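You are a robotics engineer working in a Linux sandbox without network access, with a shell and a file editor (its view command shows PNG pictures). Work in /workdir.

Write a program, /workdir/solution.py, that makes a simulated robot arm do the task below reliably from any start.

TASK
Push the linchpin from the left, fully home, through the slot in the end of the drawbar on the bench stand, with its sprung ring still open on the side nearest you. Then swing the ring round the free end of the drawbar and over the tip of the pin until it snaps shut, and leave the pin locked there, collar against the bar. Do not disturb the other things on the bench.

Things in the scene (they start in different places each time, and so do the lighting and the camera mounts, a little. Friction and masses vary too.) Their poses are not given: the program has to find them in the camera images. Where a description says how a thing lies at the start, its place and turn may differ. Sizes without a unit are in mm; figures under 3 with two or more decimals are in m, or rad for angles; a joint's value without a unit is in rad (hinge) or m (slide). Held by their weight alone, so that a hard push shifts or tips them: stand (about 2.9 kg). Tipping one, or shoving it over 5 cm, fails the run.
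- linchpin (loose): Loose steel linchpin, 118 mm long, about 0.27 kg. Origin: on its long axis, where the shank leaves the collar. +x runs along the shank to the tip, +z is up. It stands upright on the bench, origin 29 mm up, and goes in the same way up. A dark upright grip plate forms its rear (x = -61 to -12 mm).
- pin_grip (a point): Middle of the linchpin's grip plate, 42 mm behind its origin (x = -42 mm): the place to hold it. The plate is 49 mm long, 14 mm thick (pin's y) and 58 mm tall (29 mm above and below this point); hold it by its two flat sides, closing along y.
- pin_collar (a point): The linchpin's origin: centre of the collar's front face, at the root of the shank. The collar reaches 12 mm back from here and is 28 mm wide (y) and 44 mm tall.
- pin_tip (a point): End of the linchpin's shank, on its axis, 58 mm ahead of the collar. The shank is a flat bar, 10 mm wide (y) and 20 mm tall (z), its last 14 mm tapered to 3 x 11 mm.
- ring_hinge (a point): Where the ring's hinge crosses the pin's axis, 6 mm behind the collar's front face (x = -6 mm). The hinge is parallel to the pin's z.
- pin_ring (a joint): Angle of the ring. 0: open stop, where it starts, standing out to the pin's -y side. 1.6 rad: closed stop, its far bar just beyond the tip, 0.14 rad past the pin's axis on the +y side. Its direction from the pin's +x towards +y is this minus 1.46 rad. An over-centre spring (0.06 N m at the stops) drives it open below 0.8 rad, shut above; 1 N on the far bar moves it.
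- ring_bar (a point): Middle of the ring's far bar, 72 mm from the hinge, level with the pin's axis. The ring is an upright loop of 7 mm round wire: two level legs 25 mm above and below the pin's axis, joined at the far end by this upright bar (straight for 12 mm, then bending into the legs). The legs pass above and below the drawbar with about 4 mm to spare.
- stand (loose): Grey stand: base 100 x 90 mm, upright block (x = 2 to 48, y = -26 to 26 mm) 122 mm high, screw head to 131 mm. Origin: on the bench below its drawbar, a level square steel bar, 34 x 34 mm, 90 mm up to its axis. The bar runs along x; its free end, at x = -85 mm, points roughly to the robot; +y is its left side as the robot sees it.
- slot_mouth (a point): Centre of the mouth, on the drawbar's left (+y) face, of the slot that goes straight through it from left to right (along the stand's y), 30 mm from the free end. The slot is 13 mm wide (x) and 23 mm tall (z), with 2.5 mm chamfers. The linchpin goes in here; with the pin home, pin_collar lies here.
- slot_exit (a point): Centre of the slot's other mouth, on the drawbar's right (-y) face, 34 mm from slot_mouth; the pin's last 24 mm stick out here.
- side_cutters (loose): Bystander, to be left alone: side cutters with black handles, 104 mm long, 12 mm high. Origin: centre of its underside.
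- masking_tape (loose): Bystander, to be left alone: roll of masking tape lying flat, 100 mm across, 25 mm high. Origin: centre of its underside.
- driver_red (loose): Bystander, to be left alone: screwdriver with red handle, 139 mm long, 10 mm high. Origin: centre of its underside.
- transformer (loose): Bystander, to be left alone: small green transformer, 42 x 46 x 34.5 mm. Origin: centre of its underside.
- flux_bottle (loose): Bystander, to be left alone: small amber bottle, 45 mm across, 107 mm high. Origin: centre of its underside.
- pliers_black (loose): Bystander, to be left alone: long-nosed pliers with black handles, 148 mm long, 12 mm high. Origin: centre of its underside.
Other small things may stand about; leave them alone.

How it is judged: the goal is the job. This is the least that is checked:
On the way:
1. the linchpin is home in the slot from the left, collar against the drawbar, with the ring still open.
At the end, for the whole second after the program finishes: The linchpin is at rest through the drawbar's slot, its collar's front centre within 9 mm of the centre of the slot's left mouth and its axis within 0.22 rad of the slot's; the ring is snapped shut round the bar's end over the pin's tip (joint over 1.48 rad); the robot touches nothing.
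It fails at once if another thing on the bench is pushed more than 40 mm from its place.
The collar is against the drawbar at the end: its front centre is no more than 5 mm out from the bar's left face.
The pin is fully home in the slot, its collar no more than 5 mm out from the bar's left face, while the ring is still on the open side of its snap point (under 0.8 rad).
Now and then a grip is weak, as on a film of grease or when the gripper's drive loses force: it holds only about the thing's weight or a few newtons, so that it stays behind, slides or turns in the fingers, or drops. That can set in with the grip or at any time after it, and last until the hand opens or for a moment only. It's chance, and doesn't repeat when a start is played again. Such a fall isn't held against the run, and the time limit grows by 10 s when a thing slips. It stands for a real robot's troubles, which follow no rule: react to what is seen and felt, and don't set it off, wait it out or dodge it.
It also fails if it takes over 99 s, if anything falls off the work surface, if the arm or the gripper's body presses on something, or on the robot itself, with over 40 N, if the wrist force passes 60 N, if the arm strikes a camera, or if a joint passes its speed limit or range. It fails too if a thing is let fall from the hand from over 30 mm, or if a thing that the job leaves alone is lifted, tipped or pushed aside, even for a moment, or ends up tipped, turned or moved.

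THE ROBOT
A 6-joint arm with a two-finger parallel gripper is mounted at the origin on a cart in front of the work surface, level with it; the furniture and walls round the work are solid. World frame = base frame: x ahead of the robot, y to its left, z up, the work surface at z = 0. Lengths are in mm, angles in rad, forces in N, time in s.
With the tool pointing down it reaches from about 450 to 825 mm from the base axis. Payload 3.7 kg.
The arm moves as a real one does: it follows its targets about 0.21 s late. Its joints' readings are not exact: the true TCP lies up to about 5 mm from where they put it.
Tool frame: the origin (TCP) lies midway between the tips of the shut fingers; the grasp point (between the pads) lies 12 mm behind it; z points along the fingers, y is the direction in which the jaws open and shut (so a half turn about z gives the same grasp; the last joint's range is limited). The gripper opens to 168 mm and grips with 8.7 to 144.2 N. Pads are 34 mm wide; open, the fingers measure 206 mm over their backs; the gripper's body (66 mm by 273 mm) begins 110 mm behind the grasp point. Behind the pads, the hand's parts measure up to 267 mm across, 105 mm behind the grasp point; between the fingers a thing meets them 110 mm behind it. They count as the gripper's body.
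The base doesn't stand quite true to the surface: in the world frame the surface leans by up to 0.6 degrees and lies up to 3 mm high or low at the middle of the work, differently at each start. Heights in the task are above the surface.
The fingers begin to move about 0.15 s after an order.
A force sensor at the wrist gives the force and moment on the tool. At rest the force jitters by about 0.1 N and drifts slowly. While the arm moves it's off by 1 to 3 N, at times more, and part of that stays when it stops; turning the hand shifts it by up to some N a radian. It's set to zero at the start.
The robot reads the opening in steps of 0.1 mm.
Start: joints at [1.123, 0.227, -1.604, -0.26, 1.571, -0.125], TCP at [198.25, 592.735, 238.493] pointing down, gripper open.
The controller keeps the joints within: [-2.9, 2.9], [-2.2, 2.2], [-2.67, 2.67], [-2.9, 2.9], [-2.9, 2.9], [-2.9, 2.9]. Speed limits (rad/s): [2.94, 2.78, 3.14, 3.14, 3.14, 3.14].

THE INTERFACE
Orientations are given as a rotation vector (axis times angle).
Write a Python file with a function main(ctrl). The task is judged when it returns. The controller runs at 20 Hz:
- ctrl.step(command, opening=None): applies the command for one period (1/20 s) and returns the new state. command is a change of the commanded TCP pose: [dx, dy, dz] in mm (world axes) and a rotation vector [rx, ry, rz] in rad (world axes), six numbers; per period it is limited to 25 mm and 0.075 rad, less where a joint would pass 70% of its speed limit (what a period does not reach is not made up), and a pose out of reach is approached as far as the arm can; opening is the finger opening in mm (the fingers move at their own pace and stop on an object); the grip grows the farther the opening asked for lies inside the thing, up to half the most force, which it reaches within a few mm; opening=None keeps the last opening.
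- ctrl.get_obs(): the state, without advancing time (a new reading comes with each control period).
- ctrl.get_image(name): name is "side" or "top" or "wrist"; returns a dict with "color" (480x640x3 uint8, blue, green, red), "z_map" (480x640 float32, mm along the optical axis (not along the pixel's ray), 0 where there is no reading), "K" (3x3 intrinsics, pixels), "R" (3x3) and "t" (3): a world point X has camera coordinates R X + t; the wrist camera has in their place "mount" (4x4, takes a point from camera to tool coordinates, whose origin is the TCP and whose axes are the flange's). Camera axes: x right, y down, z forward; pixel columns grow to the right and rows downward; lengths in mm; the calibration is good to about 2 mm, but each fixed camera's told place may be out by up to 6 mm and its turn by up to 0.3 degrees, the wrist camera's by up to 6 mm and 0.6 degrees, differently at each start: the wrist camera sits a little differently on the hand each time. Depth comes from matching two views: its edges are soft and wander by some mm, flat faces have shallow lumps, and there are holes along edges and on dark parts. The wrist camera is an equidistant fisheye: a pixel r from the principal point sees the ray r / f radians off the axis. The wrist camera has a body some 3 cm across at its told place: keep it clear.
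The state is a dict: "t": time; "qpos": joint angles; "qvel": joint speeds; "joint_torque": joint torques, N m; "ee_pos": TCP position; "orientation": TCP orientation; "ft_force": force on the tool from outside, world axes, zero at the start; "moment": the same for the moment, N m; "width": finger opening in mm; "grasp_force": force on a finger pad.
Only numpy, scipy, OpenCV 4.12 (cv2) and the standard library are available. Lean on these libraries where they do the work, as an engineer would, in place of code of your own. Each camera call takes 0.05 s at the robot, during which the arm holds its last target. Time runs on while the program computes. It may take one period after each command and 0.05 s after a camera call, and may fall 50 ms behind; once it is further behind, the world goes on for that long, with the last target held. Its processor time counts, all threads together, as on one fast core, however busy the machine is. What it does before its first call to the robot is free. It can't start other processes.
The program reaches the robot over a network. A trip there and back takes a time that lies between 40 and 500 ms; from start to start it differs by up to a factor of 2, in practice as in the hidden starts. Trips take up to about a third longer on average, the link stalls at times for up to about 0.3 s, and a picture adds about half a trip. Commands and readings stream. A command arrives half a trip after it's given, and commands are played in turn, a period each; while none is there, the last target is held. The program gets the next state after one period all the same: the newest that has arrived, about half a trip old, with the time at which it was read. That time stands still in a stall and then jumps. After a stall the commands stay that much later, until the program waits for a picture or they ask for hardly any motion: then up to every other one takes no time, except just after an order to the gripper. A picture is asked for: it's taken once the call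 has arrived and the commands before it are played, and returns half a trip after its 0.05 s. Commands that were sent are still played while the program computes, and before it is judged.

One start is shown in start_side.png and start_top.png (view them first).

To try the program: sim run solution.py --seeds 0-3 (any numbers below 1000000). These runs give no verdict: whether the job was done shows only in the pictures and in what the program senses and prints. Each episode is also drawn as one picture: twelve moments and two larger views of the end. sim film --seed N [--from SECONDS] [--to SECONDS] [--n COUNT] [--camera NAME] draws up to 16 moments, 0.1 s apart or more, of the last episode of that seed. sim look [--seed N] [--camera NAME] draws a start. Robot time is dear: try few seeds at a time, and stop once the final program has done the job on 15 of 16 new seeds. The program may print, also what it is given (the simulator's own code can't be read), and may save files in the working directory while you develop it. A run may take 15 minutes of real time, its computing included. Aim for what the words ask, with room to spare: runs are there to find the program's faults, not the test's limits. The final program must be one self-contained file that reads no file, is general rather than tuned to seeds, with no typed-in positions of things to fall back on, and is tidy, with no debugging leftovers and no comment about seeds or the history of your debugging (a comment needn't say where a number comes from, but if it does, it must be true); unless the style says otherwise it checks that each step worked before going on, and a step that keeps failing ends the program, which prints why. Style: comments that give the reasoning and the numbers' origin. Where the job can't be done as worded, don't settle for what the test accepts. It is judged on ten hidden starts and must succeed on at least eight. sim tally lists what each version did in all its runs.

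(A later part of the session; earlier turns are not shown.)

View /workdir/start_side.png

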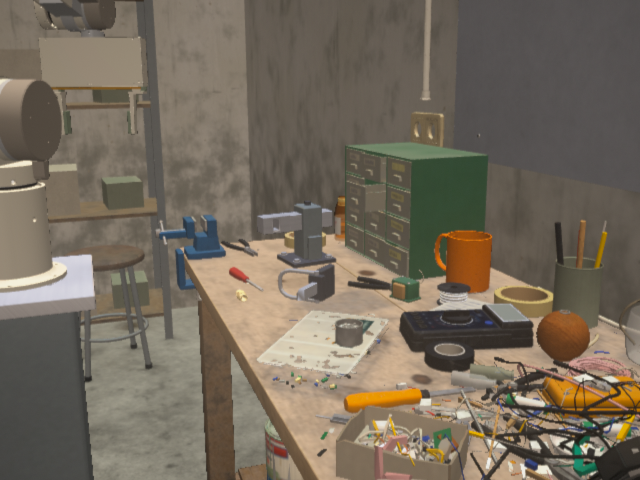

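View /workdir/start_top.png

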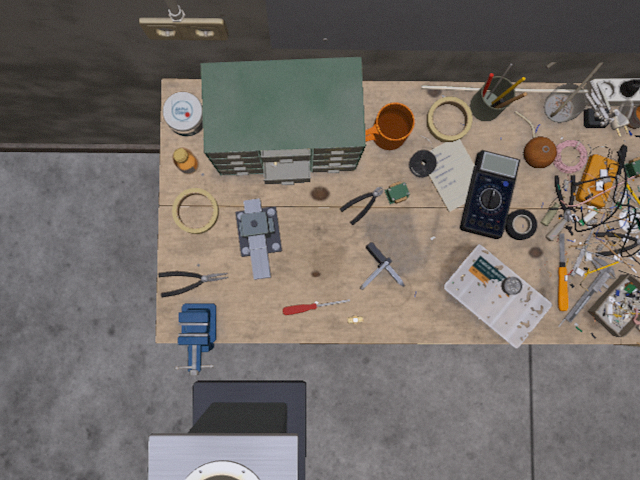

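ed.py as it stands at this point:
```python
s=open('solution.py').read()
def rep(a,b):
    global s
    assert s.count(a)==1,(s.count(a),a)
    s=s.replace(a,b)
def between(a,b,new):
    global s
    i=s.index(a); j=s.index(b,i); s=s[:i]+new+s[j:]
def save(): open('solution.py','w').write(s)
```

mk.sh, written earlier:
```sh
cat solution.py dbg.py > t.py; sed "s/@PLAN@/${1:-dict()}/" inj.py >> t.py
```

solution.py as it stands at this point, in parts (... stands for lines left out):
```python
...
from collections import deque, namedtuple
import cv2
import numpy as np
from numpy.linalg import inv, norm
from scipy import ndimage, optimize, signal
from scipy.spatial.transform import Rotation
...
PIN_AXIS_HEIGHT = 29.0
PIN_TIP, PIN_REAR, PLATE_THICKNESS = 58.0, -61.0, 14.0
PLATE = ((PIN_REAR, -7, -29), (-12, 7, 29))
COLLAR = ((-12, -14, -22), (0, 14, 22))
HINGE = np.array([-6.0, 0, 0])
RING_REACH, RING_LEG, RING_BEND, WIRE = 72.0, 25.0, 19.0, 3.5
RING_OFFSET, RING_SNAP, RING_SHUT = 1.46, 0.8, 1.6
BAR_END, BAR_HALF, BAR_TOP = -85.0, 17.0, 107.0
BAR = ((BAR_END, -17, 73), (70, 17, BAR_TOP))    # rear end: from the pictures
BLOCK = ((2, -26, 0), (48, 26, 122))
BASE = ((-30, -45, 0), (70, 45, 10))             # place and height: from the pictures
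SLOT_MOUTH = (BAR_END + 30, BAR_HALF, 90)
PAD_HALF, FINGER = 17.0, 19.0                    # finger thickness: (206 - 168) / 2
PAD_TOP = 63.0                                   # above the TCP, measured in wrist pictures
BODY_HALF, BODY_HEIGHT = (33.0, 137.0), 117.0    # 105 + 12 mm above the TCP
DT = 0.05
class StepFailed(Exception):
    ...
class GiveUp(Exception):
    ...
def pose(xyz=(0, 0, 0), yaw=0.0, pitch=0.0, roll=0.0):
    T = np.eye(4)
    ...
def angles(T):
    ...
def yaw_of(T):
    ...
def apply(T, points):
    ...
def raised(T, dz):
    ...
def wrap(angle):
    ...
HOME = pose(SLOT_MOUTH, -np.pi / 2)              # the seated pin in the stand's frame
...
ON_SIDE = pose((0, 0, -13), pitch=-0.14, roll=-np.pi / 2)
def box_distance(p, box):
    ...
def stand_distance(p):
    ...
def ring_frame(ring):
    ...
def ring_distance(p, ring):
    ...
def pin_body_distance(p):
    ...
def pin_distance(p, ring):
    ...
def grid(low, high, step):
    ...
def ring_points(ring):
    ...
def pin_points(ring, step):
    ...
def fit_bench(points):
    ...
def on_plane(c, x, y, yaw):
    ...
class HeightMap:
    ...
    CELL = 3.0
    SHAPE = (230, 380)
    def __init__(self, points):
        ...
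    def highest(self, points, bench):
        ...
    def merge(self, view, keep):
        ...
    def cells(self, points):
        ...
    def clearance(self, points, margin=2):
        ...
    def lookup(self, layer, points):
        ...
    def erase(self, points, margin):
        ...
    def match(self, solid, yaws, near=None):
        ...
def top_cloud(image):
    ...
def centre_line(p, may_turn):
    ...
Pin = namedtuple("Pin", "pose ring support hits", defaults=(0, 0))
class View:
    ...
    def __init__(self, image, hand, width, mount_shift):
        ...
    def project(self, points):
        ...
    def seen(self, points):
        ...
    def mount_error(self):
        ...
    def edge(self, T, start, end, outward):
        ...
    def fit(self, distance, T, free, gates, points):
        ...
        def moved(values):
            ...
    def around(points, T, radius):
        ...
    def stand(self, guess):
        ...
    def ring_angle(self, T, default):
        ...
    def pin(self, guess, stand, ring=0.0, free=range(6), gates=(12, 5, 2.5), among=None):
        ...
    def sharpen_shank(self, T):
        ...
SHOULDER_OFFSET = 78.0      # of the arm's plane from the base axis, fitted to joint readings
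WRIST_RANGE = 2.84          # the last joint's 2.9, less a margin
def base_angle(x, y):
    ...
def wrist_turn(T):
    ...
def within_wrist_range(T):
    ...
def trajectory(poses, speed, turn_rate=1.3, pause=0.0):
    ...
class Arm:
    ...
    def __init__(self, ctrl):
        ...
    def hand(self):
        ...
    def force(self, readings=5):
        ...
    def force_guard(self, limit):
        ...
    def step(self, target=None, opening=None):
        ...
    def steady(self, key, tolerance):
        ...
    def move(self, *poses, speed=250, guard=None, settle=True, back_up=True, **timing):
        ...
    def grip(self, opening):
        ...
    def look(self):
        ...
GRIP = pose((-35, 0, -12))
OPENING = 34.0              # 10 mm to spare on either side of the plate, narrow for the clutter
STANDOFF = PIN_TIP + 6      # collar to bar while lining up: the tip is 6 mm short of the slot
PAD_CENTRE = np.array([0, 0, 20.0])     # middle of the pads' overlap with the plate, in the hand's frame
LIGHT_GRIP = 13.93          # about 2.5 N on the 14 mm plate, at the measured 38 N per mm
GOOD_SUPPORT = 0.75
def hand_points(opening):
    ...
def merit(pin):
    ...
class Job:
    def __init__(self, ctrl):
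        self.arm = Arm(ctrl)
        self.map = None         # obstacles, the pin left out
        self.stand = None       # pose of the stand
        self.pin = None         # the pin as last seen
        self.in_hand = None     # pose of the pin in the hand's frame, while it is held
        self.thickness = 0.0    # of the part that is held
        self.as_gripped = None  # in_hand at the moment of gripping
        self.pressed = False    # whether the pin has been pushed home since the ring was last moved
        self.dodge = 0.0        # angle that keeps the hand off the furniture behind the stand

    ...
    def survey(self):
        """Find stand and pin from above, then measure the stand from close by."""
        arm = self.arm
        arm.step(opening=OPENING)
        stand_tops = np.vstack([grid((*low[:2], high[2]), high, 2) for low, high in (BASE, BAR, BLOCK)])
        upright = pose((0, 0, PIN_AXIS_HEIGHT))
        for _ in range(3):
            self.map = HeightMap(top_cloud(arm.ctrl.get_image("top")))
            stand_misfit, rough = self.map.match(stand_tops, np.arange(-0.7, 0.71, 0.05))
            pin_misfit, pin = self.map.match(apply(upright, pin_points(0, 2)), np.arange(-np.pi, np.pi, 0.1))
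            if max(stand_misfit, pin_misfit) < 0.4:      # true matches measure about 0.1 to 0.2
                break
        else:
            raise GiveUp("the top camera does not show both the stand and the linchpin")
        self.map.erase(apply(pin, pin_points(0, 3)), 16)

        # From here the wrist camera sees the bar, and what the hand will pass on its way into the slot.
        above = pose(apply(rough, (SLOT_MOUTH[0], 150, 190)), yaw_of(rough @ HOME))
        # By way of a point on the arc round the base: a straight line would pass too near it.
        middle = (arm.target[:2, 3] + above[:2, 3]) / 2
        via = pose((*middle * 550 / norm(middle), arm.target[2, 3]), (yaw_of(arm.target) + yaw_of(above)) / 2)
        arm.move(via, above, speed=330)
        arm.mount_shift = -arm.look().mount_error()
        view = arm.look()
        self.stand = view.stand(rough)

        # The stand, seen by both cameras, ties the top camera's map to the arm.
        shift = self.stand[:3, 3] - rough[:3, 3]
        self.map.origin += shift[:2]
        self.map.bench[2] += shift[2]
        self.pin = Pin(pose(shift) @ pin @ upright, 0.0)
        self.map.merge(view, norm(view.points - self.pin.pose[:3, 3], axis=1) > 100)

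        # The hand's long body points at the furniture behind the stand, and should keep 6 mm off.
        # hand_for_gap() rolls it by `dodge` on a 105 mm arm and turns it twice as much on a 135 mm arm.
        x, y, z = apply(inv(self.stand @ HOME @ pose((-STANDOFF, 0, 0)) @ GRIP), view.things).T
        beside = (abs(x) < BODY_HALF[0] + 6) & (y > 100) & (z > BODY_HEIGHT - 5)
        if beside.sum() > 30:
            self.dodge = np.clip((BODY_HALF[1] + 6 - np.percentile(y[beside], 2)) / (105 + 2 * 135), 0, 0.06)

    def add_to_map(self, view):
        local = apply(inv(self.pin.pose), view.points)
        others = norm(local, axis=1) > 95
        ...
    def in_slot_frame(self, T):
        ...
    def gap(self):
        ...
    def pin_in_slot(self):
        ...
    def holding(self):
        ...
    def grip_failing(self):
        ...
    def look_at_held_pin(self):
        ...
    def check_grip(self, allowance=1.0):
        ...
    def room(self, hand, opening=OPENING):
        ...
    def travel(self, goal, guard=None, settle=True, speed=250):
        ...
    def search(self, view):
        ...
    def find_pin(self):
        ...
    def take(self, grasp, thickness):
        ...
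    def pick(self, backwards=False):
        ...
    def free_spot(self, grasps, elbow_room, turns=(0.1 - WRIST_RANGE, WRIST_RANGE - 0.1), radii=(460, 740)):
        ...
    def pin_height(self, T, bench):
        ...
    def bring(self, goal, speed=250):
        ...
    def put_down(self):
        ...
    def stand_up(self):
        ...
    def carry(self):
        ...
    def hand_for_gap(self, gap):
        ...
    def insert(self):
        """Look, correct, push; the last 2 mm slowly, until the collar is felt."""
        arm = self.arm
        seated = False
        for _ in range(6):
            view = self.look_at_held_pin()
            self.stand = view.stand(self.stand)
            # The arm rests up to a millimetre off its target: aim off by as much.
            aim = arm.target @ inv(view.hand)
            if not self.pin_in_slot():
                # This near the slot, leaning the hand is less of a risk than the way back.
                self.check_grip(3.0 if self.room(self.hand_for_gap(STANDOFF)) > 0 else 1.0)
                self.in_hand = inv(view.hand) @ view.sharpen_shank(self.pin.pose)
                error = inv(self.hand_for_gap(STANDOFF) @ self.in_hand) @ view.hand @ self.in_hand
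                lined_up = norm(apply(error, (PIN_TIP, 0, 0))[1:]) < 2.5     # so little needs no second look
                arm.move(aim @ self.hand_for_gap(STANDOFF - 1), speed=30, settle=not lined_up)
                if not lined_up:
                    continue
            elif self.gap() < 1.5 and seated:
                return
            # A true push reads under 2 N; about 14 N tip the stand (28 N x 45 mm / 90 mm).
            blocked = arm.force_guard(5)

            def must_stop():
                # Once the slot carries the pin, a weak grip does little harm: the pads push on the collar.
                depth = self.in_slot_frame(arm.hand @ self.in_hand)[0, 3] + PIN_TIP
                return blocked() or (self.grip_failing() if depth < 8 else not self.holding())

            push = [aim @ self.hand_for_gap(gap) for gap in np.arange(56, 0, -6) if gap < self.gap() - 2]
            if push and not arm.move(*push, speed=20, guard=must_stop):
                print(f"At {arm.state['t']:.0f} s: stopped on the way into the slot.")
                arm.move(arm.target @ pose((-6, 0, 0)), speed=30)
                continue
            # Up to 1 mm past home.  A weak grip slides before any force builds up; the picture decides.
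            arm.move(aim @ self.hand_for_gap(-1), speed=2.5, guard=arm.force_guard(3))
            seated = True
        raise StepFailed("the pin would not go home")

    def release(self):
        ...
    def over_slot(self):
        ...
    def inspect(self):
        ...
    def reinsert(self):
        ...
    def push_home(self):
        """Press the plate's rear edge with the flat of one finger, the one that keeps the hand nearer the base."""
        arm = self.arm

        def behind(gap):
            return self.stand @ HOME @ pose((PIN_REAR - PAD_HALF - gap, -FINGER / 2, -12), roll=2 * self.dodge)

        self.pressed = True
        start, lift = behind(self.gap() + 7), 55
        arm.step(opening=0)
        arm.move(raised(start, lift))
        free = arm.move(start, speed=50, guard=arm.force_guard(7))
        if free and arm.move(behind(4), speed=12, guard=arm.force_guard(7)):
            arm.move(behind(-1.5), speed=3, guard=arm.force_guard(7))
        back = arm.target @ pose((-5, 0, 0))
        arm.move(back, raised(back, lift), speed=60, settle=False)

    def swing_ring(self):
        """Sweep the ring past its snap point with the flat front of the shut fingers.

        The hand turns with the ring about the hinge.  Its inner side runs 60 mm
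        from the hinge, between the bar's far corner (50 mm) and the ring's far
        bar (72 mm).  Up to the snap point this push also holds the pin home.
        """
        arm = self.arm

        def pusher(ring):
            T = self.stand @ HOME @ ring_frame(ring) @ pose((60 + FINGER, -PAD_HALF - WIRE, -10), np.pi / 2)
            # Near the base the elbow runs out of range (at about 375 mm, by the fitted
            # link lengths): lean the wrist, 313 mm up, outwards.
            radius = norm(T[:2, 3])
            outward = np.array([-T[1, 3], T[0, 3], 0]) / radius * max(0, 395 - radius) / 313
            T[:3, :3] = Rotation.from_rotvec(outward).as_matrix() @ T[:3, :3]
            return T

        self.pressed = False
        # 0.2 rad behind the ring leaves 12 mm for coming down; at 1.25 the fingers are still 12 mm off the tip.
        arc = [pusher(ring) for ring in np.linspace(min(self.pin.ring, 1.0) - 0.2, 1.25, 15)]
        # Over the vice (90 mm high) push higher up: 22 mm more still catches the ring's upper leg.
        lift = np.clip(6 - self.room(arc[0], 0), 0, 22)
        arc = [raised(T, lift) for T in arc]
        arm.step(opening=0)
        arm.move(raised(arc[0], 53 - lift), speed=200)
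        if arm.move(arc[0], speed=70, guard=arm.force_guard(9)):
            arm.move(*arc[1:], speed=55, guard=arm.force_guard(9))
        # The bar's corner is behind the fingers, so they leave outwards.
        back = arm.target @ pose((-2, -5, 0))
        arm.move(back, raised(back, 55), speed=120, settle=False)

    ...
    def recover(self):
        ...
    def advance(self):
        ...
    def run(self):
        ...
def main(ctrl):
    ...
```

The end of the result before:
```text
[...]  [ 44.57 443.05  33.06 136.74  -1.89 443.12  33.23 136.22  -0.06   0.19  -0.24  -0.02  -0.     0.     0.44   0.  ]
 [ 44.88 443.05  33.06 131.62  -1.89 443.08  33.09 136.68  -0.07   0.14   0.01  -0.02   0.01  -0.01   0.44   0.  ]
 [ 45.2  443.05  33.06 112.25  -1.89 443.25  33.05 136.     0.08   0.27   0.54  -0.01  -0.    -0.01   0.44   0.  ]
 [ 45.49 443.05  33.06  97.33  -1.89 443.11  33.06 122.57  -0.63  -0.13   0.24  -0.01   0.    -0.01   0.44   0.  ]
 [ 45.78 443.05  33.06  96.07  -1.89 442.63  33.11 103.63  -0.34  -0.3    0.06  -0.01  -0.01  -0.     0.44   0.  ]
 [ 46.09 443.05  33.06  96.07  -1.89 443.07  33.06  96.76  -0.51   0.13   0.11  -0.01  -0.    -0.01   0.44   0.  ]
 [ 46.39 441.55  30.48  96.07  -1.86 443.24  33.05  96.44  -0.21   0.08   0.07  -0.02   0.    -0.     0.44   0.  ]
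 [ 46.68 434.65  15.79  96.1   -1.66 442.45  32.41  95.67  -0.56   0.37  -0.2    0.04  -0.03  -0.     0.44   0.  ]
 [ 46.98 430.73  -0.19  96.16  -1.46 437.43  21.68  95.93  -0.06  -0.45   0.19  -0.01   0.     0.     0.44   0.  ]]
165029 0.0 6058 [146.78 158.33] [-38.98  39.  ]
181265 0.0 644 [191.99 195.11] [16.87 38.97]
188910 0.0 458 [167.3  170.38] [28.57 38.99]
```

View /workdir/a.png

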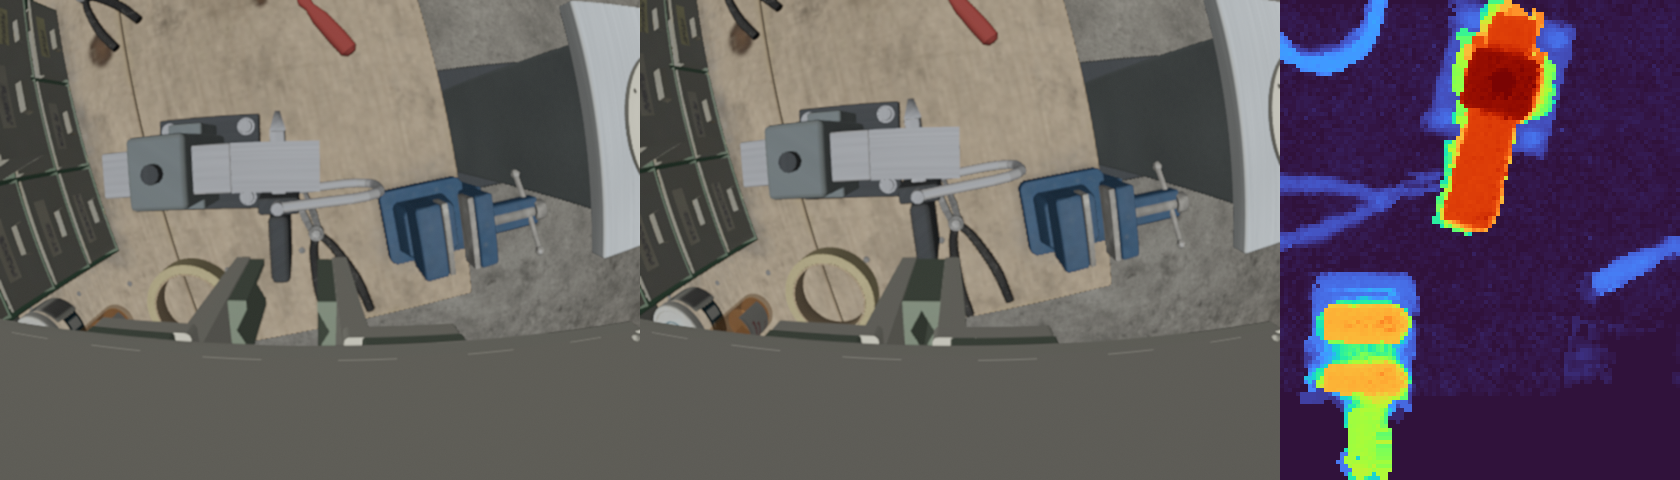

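```bash
cd /workdir; python3 - <<'E'
from ed import *
between("        # Over the vice (90 mm high)","        arm.step(opening=0)\n        arm.move(raised(arc","")
rep("raised(arc[0], 53 - lift)","raised(arc[0], 36)")
rep("-PAD_HALF - WIRE, -10)","-PAD_HALF - WIRE, 7)")
rep("arm.move(back, raised(back, 55), speed=120","arm.move(back, raised(back, 40), speed=120")
rep('''also holds the pin home.
''','''also holds the pin home.
        The fingertips stay 7 mm above the pin's axis: they catch the ring's upper
        bend, and pass 9 mm over the vice (measured 88 mm high), which may be close.
''')
rep("arm.move(*push, speed=20, guard","arm.move(*push, speed=20, turn_rate=0.12, guard")
rep("speed=30, settle=not lined_up)","speed=30, turn_rate=0.25, settle=not lined_up)")
rep('''(105 + 2 * 135), 0, 0.06)
''','''(105 + 2 * 135), 0, 0.06)
        # With the stand near the front it is the open ring that needs room, from the vice.
        if self.map.clearance(apply(self.stand @ HOME @ pose((-STANDOFF, 0, 0)), pin_points(0, 6))).min() < 3:
            self.dodge = -0.06
''')
rep("# angle that keeps the hand off the furniture behind the stand","# slant that keeps hand and ring off the furniture on the way into the slot")
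save()
E
sh mk.sh; cat >> t.py <<'E'
_ins=Job.insert; N=[0]
def ins(s):
    _ins(s); N[0]+=1
    if N[0]==1 and ID[0]!=181265: s.arm.move(s.arm.target@pose((-14,0,0)),speed=20)
Job.insert=ins
_sv=Job.survey
def sv(s):
    _sv(s)
    if ID[0]==181265: s.dodge=-.06
Job.survey=sv
E
sim run t.py --seeds 28,11; sed -n '1,/^# ---------------------------------------------------------------* job/p' solution.py | sed -n '135,520p'
```

```text
seed 28: ran (52.19 s, 1.13 s of it while the program computed)
  peaks (forces smoothed over 0.04 s; joint_speed as a share of its limit): {'wrist_N': 4.5, 'joint_speed': 0.49}
  printed:
      4.9 survey           dF 2.7 id 181265 stand [559.5 -45.    4.9][-0.244 -0.005 -0.003] mount [-2.12 -1.97  2.59] lean -0.060
      8.6 find_pin         dF 2.4 [ 499.7 -290.5   32.6][-0.125 -0.017  0.009] ring -0.00 sup 1.00
     13.0 pick             dF 3.9 
     13.4 look_at_held_pin dF 0.1 slot [269.7  55.2 -42.7][ 1.689 -0.011  0.003] ring -0.00 sup 1.00 hand [33.5 -0.4  9.8][-0.    -0.014 -0.   ] gf 72
     16.6 look_at_held_pin dF 0.2 slot [159.8 -15.2 -19.2][ 0.    -0.014 -0.005] ring 0.01 sup 1.00 hand [33.3 -0.4  9.8][ 0.    -0.015  0.   ] gf 72
     20.2 carry            dF 2.7 
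     20.6 look_at_held_pin dF 0.1 slot [-66.7   9.5   1. ][-0.126 -0.002 -0.06 ] ring -0.00 sup 1.00 hand [33.5 -0.4  9.8][ 0.    -0.014 -0.   ] gf 72
     27.0 look_at_held_pin dF 0.4 slot [ 0.9  0.  -0.2][ 0.002 -0.002 -0.06 ] ring -0.00 sup 1.00 hand [33.5 -0.2  9.8][ 0.    -0.017 -0.   ] gf 72
     27.0 insert           dF 3.1 slot [-0.5 -0.5  0.3][-0.004 -0.001 -0.062] ring -0.00 sup 1.00
     30.4 inspect          dF 2.8 slot [-1.8 -1.3 -2.1][ 0.003 -0.094  0.034] ring -0.01 sup 1.00
     37.9 swing_ring       dF 2.2 
     40.5 inspect          dF 2.1 slot [-3.1 -1.  -2. ][ 0.068 -0.096 -0.025] ring 1.60 sup 1.00
     48.8 push_home        dF 3.3 
     50.5 inspect          dF 2.0 slot [-2.  -1.1 -2.1][ 0.016 -0.093 -0.016] ring 1.60 sup 1.00
    Done: collar 2.0 mm from the bar, ring at 1.60 rad.
    qmax [1.12 0.43 2.47 1.02 1.6  1.92]
seed 11: ran (64.21 s, 1.58 s of it while the program computed)
  peaks (forces smoothed over 0.04 s; joint_speed as a share of its limit): {'wrist_N': 10.29, 'joint_speed': 0.55}
  printed:
      5.1 survey           dF 2.9 id 180549 stand [ 532.2 -104.8   -2.5][-0.244  0.001  0.002] mount [5.52 2.76 1.24] lean -0.060
      8.8 find_pin         dF 2.4 [ 461.3 -273.9   27.4][ 0.597 -0.002 -0.006] ring -0.00 sup 1.00
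     13.2 pick             dF 6.2 
     13.6 look_at_held_pin dF 0.2 slot [197.6  27.5 -39.9][ 2.411 -0.002 -0.002] ring -0.00 sup 1.00 hand [35.6 -0.2 11.8][ 0.    -0.003  0.   ] gf 72
     17.5 look_at_held_pin dF 0.2 slot [162.3 -15.2 -17.9][ 0.    -0.005  0.001] ring -0.00 sup 1.00 hand [35.4 -0.2 11.8][-0.    -0.002  0.   ] gf 72
     21.2 carry            dF 2.9 
     21.6 look_at_held_pin dF 0.1 slot [-66.6   9.5   0.1][-0.126 -0.001 -0.06 ] ring -0.00 sup 1.00 hand [35.5 -0.2 11.8][-0.    -0.003  0.   ] gf 72
     28.0 look_at_held_pin dF 1.0 slot [ 0.9 -0.1 -0. ][ 0.002 -0.001 -0.06 ] ring -0.00 sup 1.00 hand [35.4 -0.1 11.9][-0.    -0.003  0.   ] gf 72
     28.0 insert           dF 5.5 slot [ 0.  -1.1 -0.2][ 0.016  0.001 -0.06 ] ring -0.00 sup 1.00
     32.9 inspect          dF 1.3 slot [-15.   -1.9  -3.7][ 0.005 -0.121  0.037] ring -0.00 sup 1.00
     37.0 look_at_held_pin dF 1.7 slot [-14.4  -1.8  -3.7][ 0.005 -0.126  0.037] ring -0.00 sup 1.00 hand [35.7 -0.  11.7][ 0.    -0.005  0.   ] gf 72
    At 38 s: stopped on the way into the slot.
     39.8 look_at_held_pin dF 1.3 slot [-20.8  -1.5  -4.3][-0.002 -0.129  0.035] ring -0.00 sup 1.00 hand [35.7 -0.2 11.8][ 0.    -0.007 -0.   ] gf 72
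    At 41 s: stopped on the way into the slot.
     42.6 look_at_held_pin dF 2.5 slot [-28.4  -1.7  -5.8][-0.005 -0.163  0.03 ] ring -0.00 sup 1.00 hand [34.3 -0.3 11.3][ 0.    -0.046 -0.   ] gf 72
     48.9 look_at_held_pin dF 1.8 slot [ 0.7 -0.2  0.1][ 0.002  0.002 -0.06 ] ring -0.00 sup 1.00 hand [34.2 -0.4 11.3][ 0.    -0.043 -0.   ] gf 72
     48.9 insert           dF 10.1 slot [-0.3 -0.2 -0.2][ 0.001  0.004 -0.059] ring -0.00 sup 1.00
     50.8 reinsert         dF 10.3 
     52.5 inspect          dF 1.9 slot [-2.1 -4.  -1.5][ 0.043 -0.097 -0.09 ] ring 0.01 sup 0.84
     60.0 swing_ring       dF 2.2 
     62.6 inspect          dF 2.9 slot [-2.6 -0.7 -2.3][ 0.053 -0.092 -0.005] ring 1.60 sup 1.00
    Done: collar 2.6 mm from the bar, ring at 1.60 rad.
    qmax [1.12 0.41 2.54 1.08 1.62 1.82]
seed 11 drawn, picture: /workdir/pics/film_39_11.png
seed 28 drawn, picture: /workdir/pics/film_39_28.png
2 run
    """Points that fill the pin, for templates and for clearance checks."""
    shank, tip = ((0, -5, -10), (46, 5, 10)), ((46, -2, -6), (PIN_TIP, 2, 6))
    wire = ring_points(ring)[::max(1, int(step / 2)), None] + WIRE * np.vstack([np.eye(3), -np.eye(3)])
    return np.vstack([grid(*box, step) for box in (PLATE, COLLAR, shank, tip)] + [wire.reshape(-1, 3)])


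def fit_bench(points):
    """Plane z = c . (x, y, 1) through the bench, shedding the clutter in rounds."""
    points = points[abs(points[:, 2]) < 25]
    if len(points) < 500:
        raise StepFailed("the bench is not in the picture")
    points = points[::len(points) // 5000 + 1]
    A, z = np.c_[points[:, :2], np.ones(len(points))], points[:, 2]
    c = np.array([0, 0, np.median(z)])
    for tolerance in (10, 6, 4, 3):
        near = abs(A @ c - z) < tolerance
        c = np.linalg.lstsq(A[near], z[near], rcond=None)[0]
    return c


def on_plane(c, x, y, yaw):
    """Pose of a thing that stands on the plane c."""
    tilt = pose((x, y, c @ (x, y, 1)), 0, -np.arctan(c[0]), np.arctan(c[1]))
    return tilt @ pose(yaw=yaw)


# ---------------------------------------------------------------- perception

class HeightMap:
    """Heights over the bench on a grid that covers the arm's reach ahead of it."""
    CELL = 3.0
    SHAPE = (230, 380)

    def __init__(self, points):
        self.origin = np.array([200.0, -650.0])
        self.bench = fit_bench(points)
        top = self.highest(points, self.bench)
        # Holes take their nearest reading; wide ones are unseen or off the bench.
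        gap, nearest = ndimage.distance_transform_edt(top < -30, return_indices=True)
        self.unknown = gap > 3
        self.height = np.where(self.unknown, 0, np.maximum(top[tuple(nearest)], 0)).astype(np.float32)
        # Near the bench, noise would pass for clutter.
        self.height = np.where(self.height < 12, cv2.medianBlur(self.height, 3), self.height)

    def highest(self, points, bench):
        height = points[:, 2] - points[:, :2] @ bench[:2] - bench[2]
        ij = self.cells(points)
        inside = ((ij >= 0) & (ij < self.SHAPE)).all(axis=1)
        top = np.full(self.SHAPE, -np.inf, np.float32)
        np.maximum.at(top, tuple(ij[inside].T), height[inside].astype(np.float32))
        return top

    def merge(self, view, keep):
        """Add chosen points of a wrist picture: it shows flat tools that the top camera's noise hides."""
        x, y, z = apply(inv(view.hand), view.points).T
        on_hand = (abs(x) < 60) & (abs(y) < 70) & (z > -15)      # strays from the fingers' edges
        top = self.highest(view.points[keep & ~on_hand], view.bench)
        seen = top > -30
        # Tall things stay: from the wrist their tops may be out of the picture.
        self.height[seen] = np.maximum(top, np.where(self.height > 40, self.height, 0))[seen]

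    def cells(self, points):
        return np.rint((points[..., :2] - self.origin) / self.CELL).astype(int)

    def clearance(self, points, margin=2):
        """Height of points over the bench, or over whatever stands within `margin` cells of them."""
        obstacles = self.lookup(cv2.dilate(self.height, None, iterations=margin), points)
        return points[..., 2] - points[..., :2] @ self.bench[:2] - self.bench[2] - obstacles

    def lookup(self, layer, points):
        ij = np.clip(self.cells(points), 0, np.array(self.SHAPE) - 1)
        return layer[ij[..., 0], ij[..., 1]]

    def erase(self, points, margin):
        free = np.ones(self.SHAPE, bool)
        free[tuple(np.clip(self.cells(points), 0, np.array(self.SHAPE) - 1).T)] = False
        self.height[ndimage.distance_transform_edt(free) * self.CELL < margin] = 0

    def match(self, solid, yaws, near=None):
        """Best (misfit, pose) of a solid, given as points, on the bench.

        The misfit is 0 for a perfect match and 1 for bare bench.  A rim of
        bench is compared too, so that parts of larger things do not match.
        """
        n = int(norm(solid[:, :2], axis=1).max() / self.CELL) + 5
        low, high = np.zeros(2, int), np.array(self.SHAPE)
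        if near is not None:
            centre, span = self.cells(np.asarray(near[0])), int(near[1] / self.CELL) + n
            low, high = np.maximum(centre - span, 0), centre + span + 1
        scene = np.minimum(self.height[low[0]:high[0], low[1]:high[1]], 140)
        solid = solid[np.argsort(solid[:, 2])]   # the highest point is drawn last
        best = (np.inf, None)
        for yaw in yaws:
            ij = np.rint(apply(pose(yaw=yaw), solid)[:, :2] / self.CELL).astype(int) + n
            template = np.zeros((2 * n + 1, 2 * n + 1), np.float32)
            template[tuple(ij.T)] = solid[:, 2]
            mask = cv2.dilate(np.float32(template > 0), np.ones((9, 9)))
            template = cv2.GaussianBlur(template, (0, 0), 0.8)
            squares = (cv2.matchTemplate(scene ** 2, mask, cv2.TM_CCORR)
                       - 2 * cv2.matchTemplate(scene, template, cv2.TM_CCORR))
            least, _, (j, i), _ = cv2.minMaxLoc(squares)
            misfit = 1 + least / (template ** 2).sum()
            if misfit < best[0]:
                best = (misfit, on_plane(self.bench, *(self.origin + (low + (i, j) + n) * self.CELL), yaw))
        return best


def top_cloud(image):
    v, u = np.nonzero(image["z_map"])
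    rays = np.c_[u, v, np.ones(len(u))] @ inv(image["K"]).T
    return (rays * image["z_map"][v, u, None] - image["t"]) @ image["R"]


def centre_line(p, may_turn):
    """Correction that centres an upright pin under the tops of its plate and shank.

    Their rims are lost with the soft edges, which leaves a surface fit some slack.
    """
    x, y, z = p[abs(p[:, 1]) < 9].T
    plate, shank = (abs(x + 38) < 20) & (abs(z - 29) < 3), (abs(x - 30) < 20) & (abs(z - 10) < 3)
    if min(plate.sum(), shank.sum()) < 15:
        return np.eye(4)
    x, y = x[plate | shank], y[plate | shank]
    turn, shift = np.polyfit(x, y, 1) if may_turn else (0, y.mean())
    return pose((0, shift, 0), turn)


Pin = namedtuple("Pin", "pose ring support hits", defaults=(0, 0))


class View:
    """One wrist picture, as world points, and the things that can be fitted to it."""

    def __init__(self, image, hand, width, mount_shift):
        self.hand, self.colour, self.K, self.depth = hand, image["color"], image["K"], image["z_map"]
        mount = pose(mount_shift, roll=np.pi) @ image["mount"]
        self.camera = hand @ mount
        # Soft edges leave points hanging in the air: drop steep steps and the rims of holes.
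        step = cv2.morphologyEx(self.depth, cv2.MORPH_GRADIENT, np.ones((3, 3)))
        v, u = np.nonzero((self.depth > 0) & (self.depth < 600) & (step < 9))
        xy = (np.c_[u, v] - self.K[:2, 2]) / self.K[0, 0]
        angle = np.maximum(np.hypot(*xy.T), 1e-9)
        rays = np.c_[xy * (np.tan(angle) / angle)[:, None], np.ones(len(u))]
        p = apply(mount, rays * self.depth[v, u, None])
        x, y, z = abs(p[:, 0]), abs(p[:, 1]) - width / 2, p[:, 2]
        fingers = (x < PAD_HALF + 7) & (y > -1) & (y < FINGER + 9) & (z > -8)
        body = (x < BODY_HALF[0] + 10) & (abs(p[:, 1]) < BODY_HALF[1] + 8) & (z > 90)
        self.near_hand = p[(x < 30) & (y < 30) & (z > 10) & (z < 80)]
        self.points = apply(hand, p[~(fingers | body)])
        self.bench = fit_bench(self.points)
        height = self.points[:, 2] - self.points[:, :2] @ self.bench[:2] - self.bench[2]
        self.things = self.points[height > 5]

    def project(self, points):
        """Pixels (equidistant fisheye) and depths of world points."""
        p = apply(inv(self.camera), points).reshape(1, -1, 3)
        pixels = cv2.fisheye.projectPoints(p, np.zeros(3), np.zeros(3), self.K, np.zeros(4))[0]
        return pixels.reshape(points.shape[:-1] + (2,)).astype(np.float32), p[0, :, 2]

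    def seen(self, points):
        """Share of points inside a thing that have a surface just in front of them.

        Points hidden far behind something, or without a reading, count neither way.
        """
        pixels, depth = self.project(points)
        reading = cv2.remap(self.depth, pixels[None], None, cv2.INTER_NEAREST)[0]
        counted = reading > depth - 62           # the pin is 58 mm tall
        return np.sum(counted & (reading < depth + 4)) / max(counted.sum(), 0.4 * len(points))

    def mount_error(self):
        """Where the empty fingers' pads appear, less where they are (hand frame)."""
        x, y, z = self.near_hand.T
        front = np.median(x[(z > 20) & (z < 50) & (x > np.percentile(x, 90) - 3)])
        behind = (abs(x - front + 7) < 4) & (abs(z - PAD_TOP) < 10)
        counts, bins = np.histogram(z[behind], 20)
        top = behind & (abs(z - bins[np.argmax(counts)] - 0.5) < 2)
        middle = np.mean([np.median(y[top & (y * side > 0)]) for side in (-1, 1)])
        error = np.array([front - PAD_HALF, middle, np.median(z[top]) - PAD_TOP])
        return np.clip(np.nan_to_num(error), -6, 6)      # the stated bound

    def edge(self, T, start, end, outward):
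        """How far a face's colour edge lies outside a line given in frame T.

        Depth edges wander by a millimetre or so; colour edges do not.  The first
        clear edge from inside counts, since a side wall may show just beyond it.
        """
        offsets = np.arange(-3, 3.01, 0.1)
        strip = np.linspace(start, end, 24)[:, None] + offsets[:, None] * np.asarray(outward)
        pixels = self.project(apply(T, strip))[0]
        colours = cv2.remap(self.colour, pixels, None, cv2.INTER_LINEAR).astype(float)
        slope = ndimage.gaussian_filter1d(colours, 3, axis=1, order=1)
        strength = np.median(norm(slope, axis=2), axis=0)
        peaks = signal.find_peaks(strength, height=0.45 * strength.max())[0]
        return offsets[peaks[0]] if len(peaks) else 0.0

    def fit(self, distance, T, free, gates, points):
        """Refine the pose T so that the points lie on the surface distance() == 0.

        `free` lists which of x, y, z, yaw, pitch, roll may change.  Each round
        takes only the points within its gate of the surface.
        """
        def moved(values):
            d = np.zeros(6)
            d[list(free)] = values
            return pose(d[:3], *d[3:] / 50)      # angles as mm on a 50 mm arm

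        for gate in gates:
            p = apply(inv(T), points)
            p = p[abs(distance(p)) < gate]
            if len(p) < 60:
                break
            p = p[::len(p) // 900 + 1]
            result = optimize.least_squares(
                lambda d: np.r_[distance(apply(inv(moved(d - 10)), p)), 0.1 * (d - 10)],
                np.full(len(free), 10.0),        # offset, since step sizes scale with the start value
                loss="soft_l1", f_scale=0.7, diff_step=0.005, max_nfev=8, xtol=1e-3)
            T = T @ moved(result.x - 10)
        return T

    @staticmethod
    def around(points, T, radius):
        p = points[norm(points - T[:3, 3], axis=1) < radius]
        return p[::len(p) // 8000 + 1]

    def stand(self, guess):
        """Pose of the stand, most exact at the slot."""
        T = on_plane(self.bench, guess[0, 3], guess[1, 3], yaw_of(guess))
        points = self.around(self.things, T @ pose((-25, 0, BAR_TOP)), 90)
        local = apply(inv(T), points)
        # Only the tops of bar and block: the pin's ring and plate stand higher than the bar.
        tops = (abs(local[:, 2] - BAR_TOP) < 3) | ((local[:, 0] > -15) & (abs(local[:, 2] - 120) < 4))
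        T = self.fit(stand_distance, T, (0, 1, 2, 3), (18, 5, 2), points[tops])

        x, y, z = apply(inv(T), points).T
        top = (abs(x - SLOT_MOUTH[0]) < 26) & (abs(y) < 13) & (abs(z - BAR_TOP) < 2.5)
        if top.sum() < 80:
            raise StepFailed("the drawbar is not where it was expected")
        # The depth fit holds the bar only loosely lengthwise: start from the last points on it.
        end = np.percentile(x[(abs(y) < 13) & (abs(z - BAR_TOP) < 2.5) & (x < -50)], 1) - 1
        T = T @ pose((end - BAR_END, 0, np.median(z[top]) - BAR_TOP))
        # Three stretches of each long edge, away from where collar and shank cover them.
        stretches = [(x, side) for x in (-78, -35, -12) for side in (-1, 1)]
        for _ in range(2):
            offsets = [side * self.edge(T, (x - 5, side * BAR_HALF, BAR_TOP),
                                        (x + 5, side * BAR_HALF, BAR_TOP), (0, side, 0))
                       for x, side in stretches]
            line = optimize.least_squares(lambda c: np.polyval(c, np.array(stretches)[:, 0]) - offsets,
                                          (0, 0), loss="soft_l1", f_scale=0.3).x
            T = T @ pose((0, line[1], 0), line[0])
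            T = T @ pose((-self.edge(T, (BAR_END, -14, BAR_TOP), (BAR_END, 12, BAR_TOP), (-1, 0, 0)), 0, 0))
        return T

    def ring_angle(self, T, default):
        """The middle of the span of angles at which the ring's wire is seen best."""
        trials = np.arange(-0.15, RING_SHUT + 0.16, 0.025)
        wire = apply(inv(ring_frame(0)), ring_points(0))
        wire = wire[wire[:, 0] > 25]             # nearer the hinge the collar is in the way
        shares = ndimage.gaussian_filter1d([self.seen(apply(T @ ring_frame(a), wire)) for a in trials], 1)
        if shares.max() < 0.6:
            return default
        span = (shares > 0.9 * shares.max()) & (abs(trials - trials[np.argmax(shares)]) < 0.2)
        return trials[span].mean()

    def pin(self, guess, stand, ring=0.0, free=range(6), gates=(12, 5, 2.5), among=None):
        """Fit the pin near a guess, to all that stands on the bench or only `among` some points.

        `support` is the seen share of its least seen part, `hits` counts the points on it.
        """
        points = self.around(self.things if among is None else among, guess, 105)
        points = points[stand_distance(apply(inv(stand), points)) > 2.5]
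        T = guess
        for gate in gates:
            T = self.fit(lambda p: pin_distance(p, ring), T, free, (gate,), points)
            if T[2, 2] > 0.9:
                T = T @ centre_line(apply(inv(T), points), 3 in free)
            ring = self.ring_angle(T, ring)
        parts = (grid((4, 0, 0), (50, 0, 0), 2), grid((-56, 0, 0), (-16, 0, 0), 2), ring_points(ring))
        p = apply(inv(T), self.things[::4])
        p = p[norm(p, axis=1) < 95]
        distance = abs(pin_distance(p[stand_distance(apply(inv(stand) @ T, p)) > 2.5], ring))
        hits = np.sum(distance < 2)
        # A model buried in some other thing is "seen" too, but has more points around it than on it.
        alone = hits > 0.5 * np.sum(distance < 15)
        return Pin(T, ring, alone * min(self.seen(apply(T, part)) for part in parts), hits)

    def sharpen_shank(self, T):
        """Correct a fitted pin sideways by the colour edges of its shank's top."""
        left, right = (self.edge(T, (16, 5 * side, 10), (42, 5 * side, 10), (0, side, 0)) for side in (1, -1))
        if abs(left + right) > 1.5:              # not the shank's width: the depth fit is safer
            return T
        return T @ pose((0, (left - right) / 2, 0))


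# -------------------------------------------------------------------- motion

SHOULDER_OFFSET = 78.0      # of the arm's plane from the base axis, fitted to joint readings
WRIST_RANGE = 2.84          # the last joint's 2.9, less a margin


def base_angle(x, y):
    return np.arctan2(y, x) - np.arcsin(np.minimum(SHOULDER_OFFSET / np.hypot(x, y), 1))


def wrist_turn(T):
    """Turn of the last joint (sign apart) that a hand pose needs."""
    return wrap(angles(T)[0] - base_angle(*T[:2, 3]))


def within_wrist_range(T):
    turn = wrist_turn(T)
    return T @ pose(yaw=np.clip(turn, -WRIST_RANGE, WRIST_RANGE) - turn)


def trajectory(poses, speed, turn_rate=1.3, pause=0.0):
    """One pose per period along straight legs, with start, corners and end smoothed.

    Yaw is counted as the last joint sees it, so the hand never turns through its stop.
    A pause at the corners keeps the smoothing from cutting them.
    """
    keys = np.array([np.r_[T[:3, 3], base_angle(*T[:2, 3]) + wrist_turn(T), angles(T)[1:]] for T in poses])
    keys = np.repeat(keys, 2, axis=0)[1:-1]      # every second leg is a pause
    legs = np.diff(keys, axis=0)
    durations = np.maximum(norm(legs[:, :3], axis=1) / speed, norm(legs[:, 3:], axis=1) / turn_rate)
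    durations[1::2] = pause
    times = np.r_[0, np.cumsum(durations + 1e-6)]
    window = np.hanning(13 if speed > 60 else 7)[1:-1]
    t = np.arange(2 - len(window), np.ceil(times[-1] / DT) + len(window)) * DT
    rows = np.transpose([np.convolve(np.interp(t, times, k), window / window.sum(), "valid") for k in keys.T])
    return [pose(row[:3], *row[3:]) for row in rows]


class Arm:
    """Streams poses to the controller, which itself only takes changes of pose."""

    def __init__(self, ctrl):
        self.ctrl = ctrl
        self.state = ctrl.get_obs()
        self.history = deque([self.state], maxlen=5)     # distinct readings only
        self.target = self.hand
        self.last_held = self.hand                       # where the pads last felt something
        self.mount_shift = np.zeros(3)

    @property
    def hand(self):
        T = pose(self.state["ee_pos"])
        T[:3, :3] = Rotation.from_rotvec(self.state["orientation"]).as_matrix()
        return T @ pose(roll=np.pi)

    def force(self, readings=5):
        return np.mean([s["ft_force"] for s in list(self.history)[-readings:]], axis=0)

    def force_guard(self, limit):
        """A test for a force that much beyond the present one (the sensor's zero drifts)."""
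        zero = self.force()
        return lambda: norm(self.force(2) - zero) > limit

    def step(self, target=None, opening=None):
        target = self.target if target is None else target
        turn = Rotation.from_matrix(target[:3, :3] @ self.target[:3, :3].T).as_rotvec()
        self.state = self.ctrl.step(np.r_[target[:3, 3] - self.target[:3, 3], turn], opening)
        self.target = target
        if self.state["t"] > self.history[-1]["t"]:
            self.history.append(self.state)
        if self.state["grasp_force"] > 1 and self.state["width"] > 4:
            self.last_held = self.hand

    def steady(self, key, tolerance):
        return np.ptp([s[key] for s in list(self.history)[-3:]], axis=0).max() < tolerance

    def move(self, *poses, speed=250, guard=None, settle=True, back_up=True, **timing):
        """Go through the poses.  Returns False if the guard stopped the move.

        The target runs about half a second ahead of the readings, so after a
        contact it has to `back_up` to where the guard's reading was taken.
        """
        path = trajectory((self.target,) + poses, speed, **timing)
        for i in range(len(path) + (50 if settle else 0)):
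            self.step(path[min(i, len(path) - 1)])
            if guard and guard():
                self.move(self.hand if back_up else self.target, speed=60)
                return False
            lag = inv(self.target) @ self.hand
            arrived = norm(lag[:3, 3]) < 2 and norm(angles(lag)) < 0.008
            if i >= len(path) + 4 and arrived and self.steady("ee_pos", 0.25):
                return True
        if settle and self.steady("ee_pos", 0.25):
```

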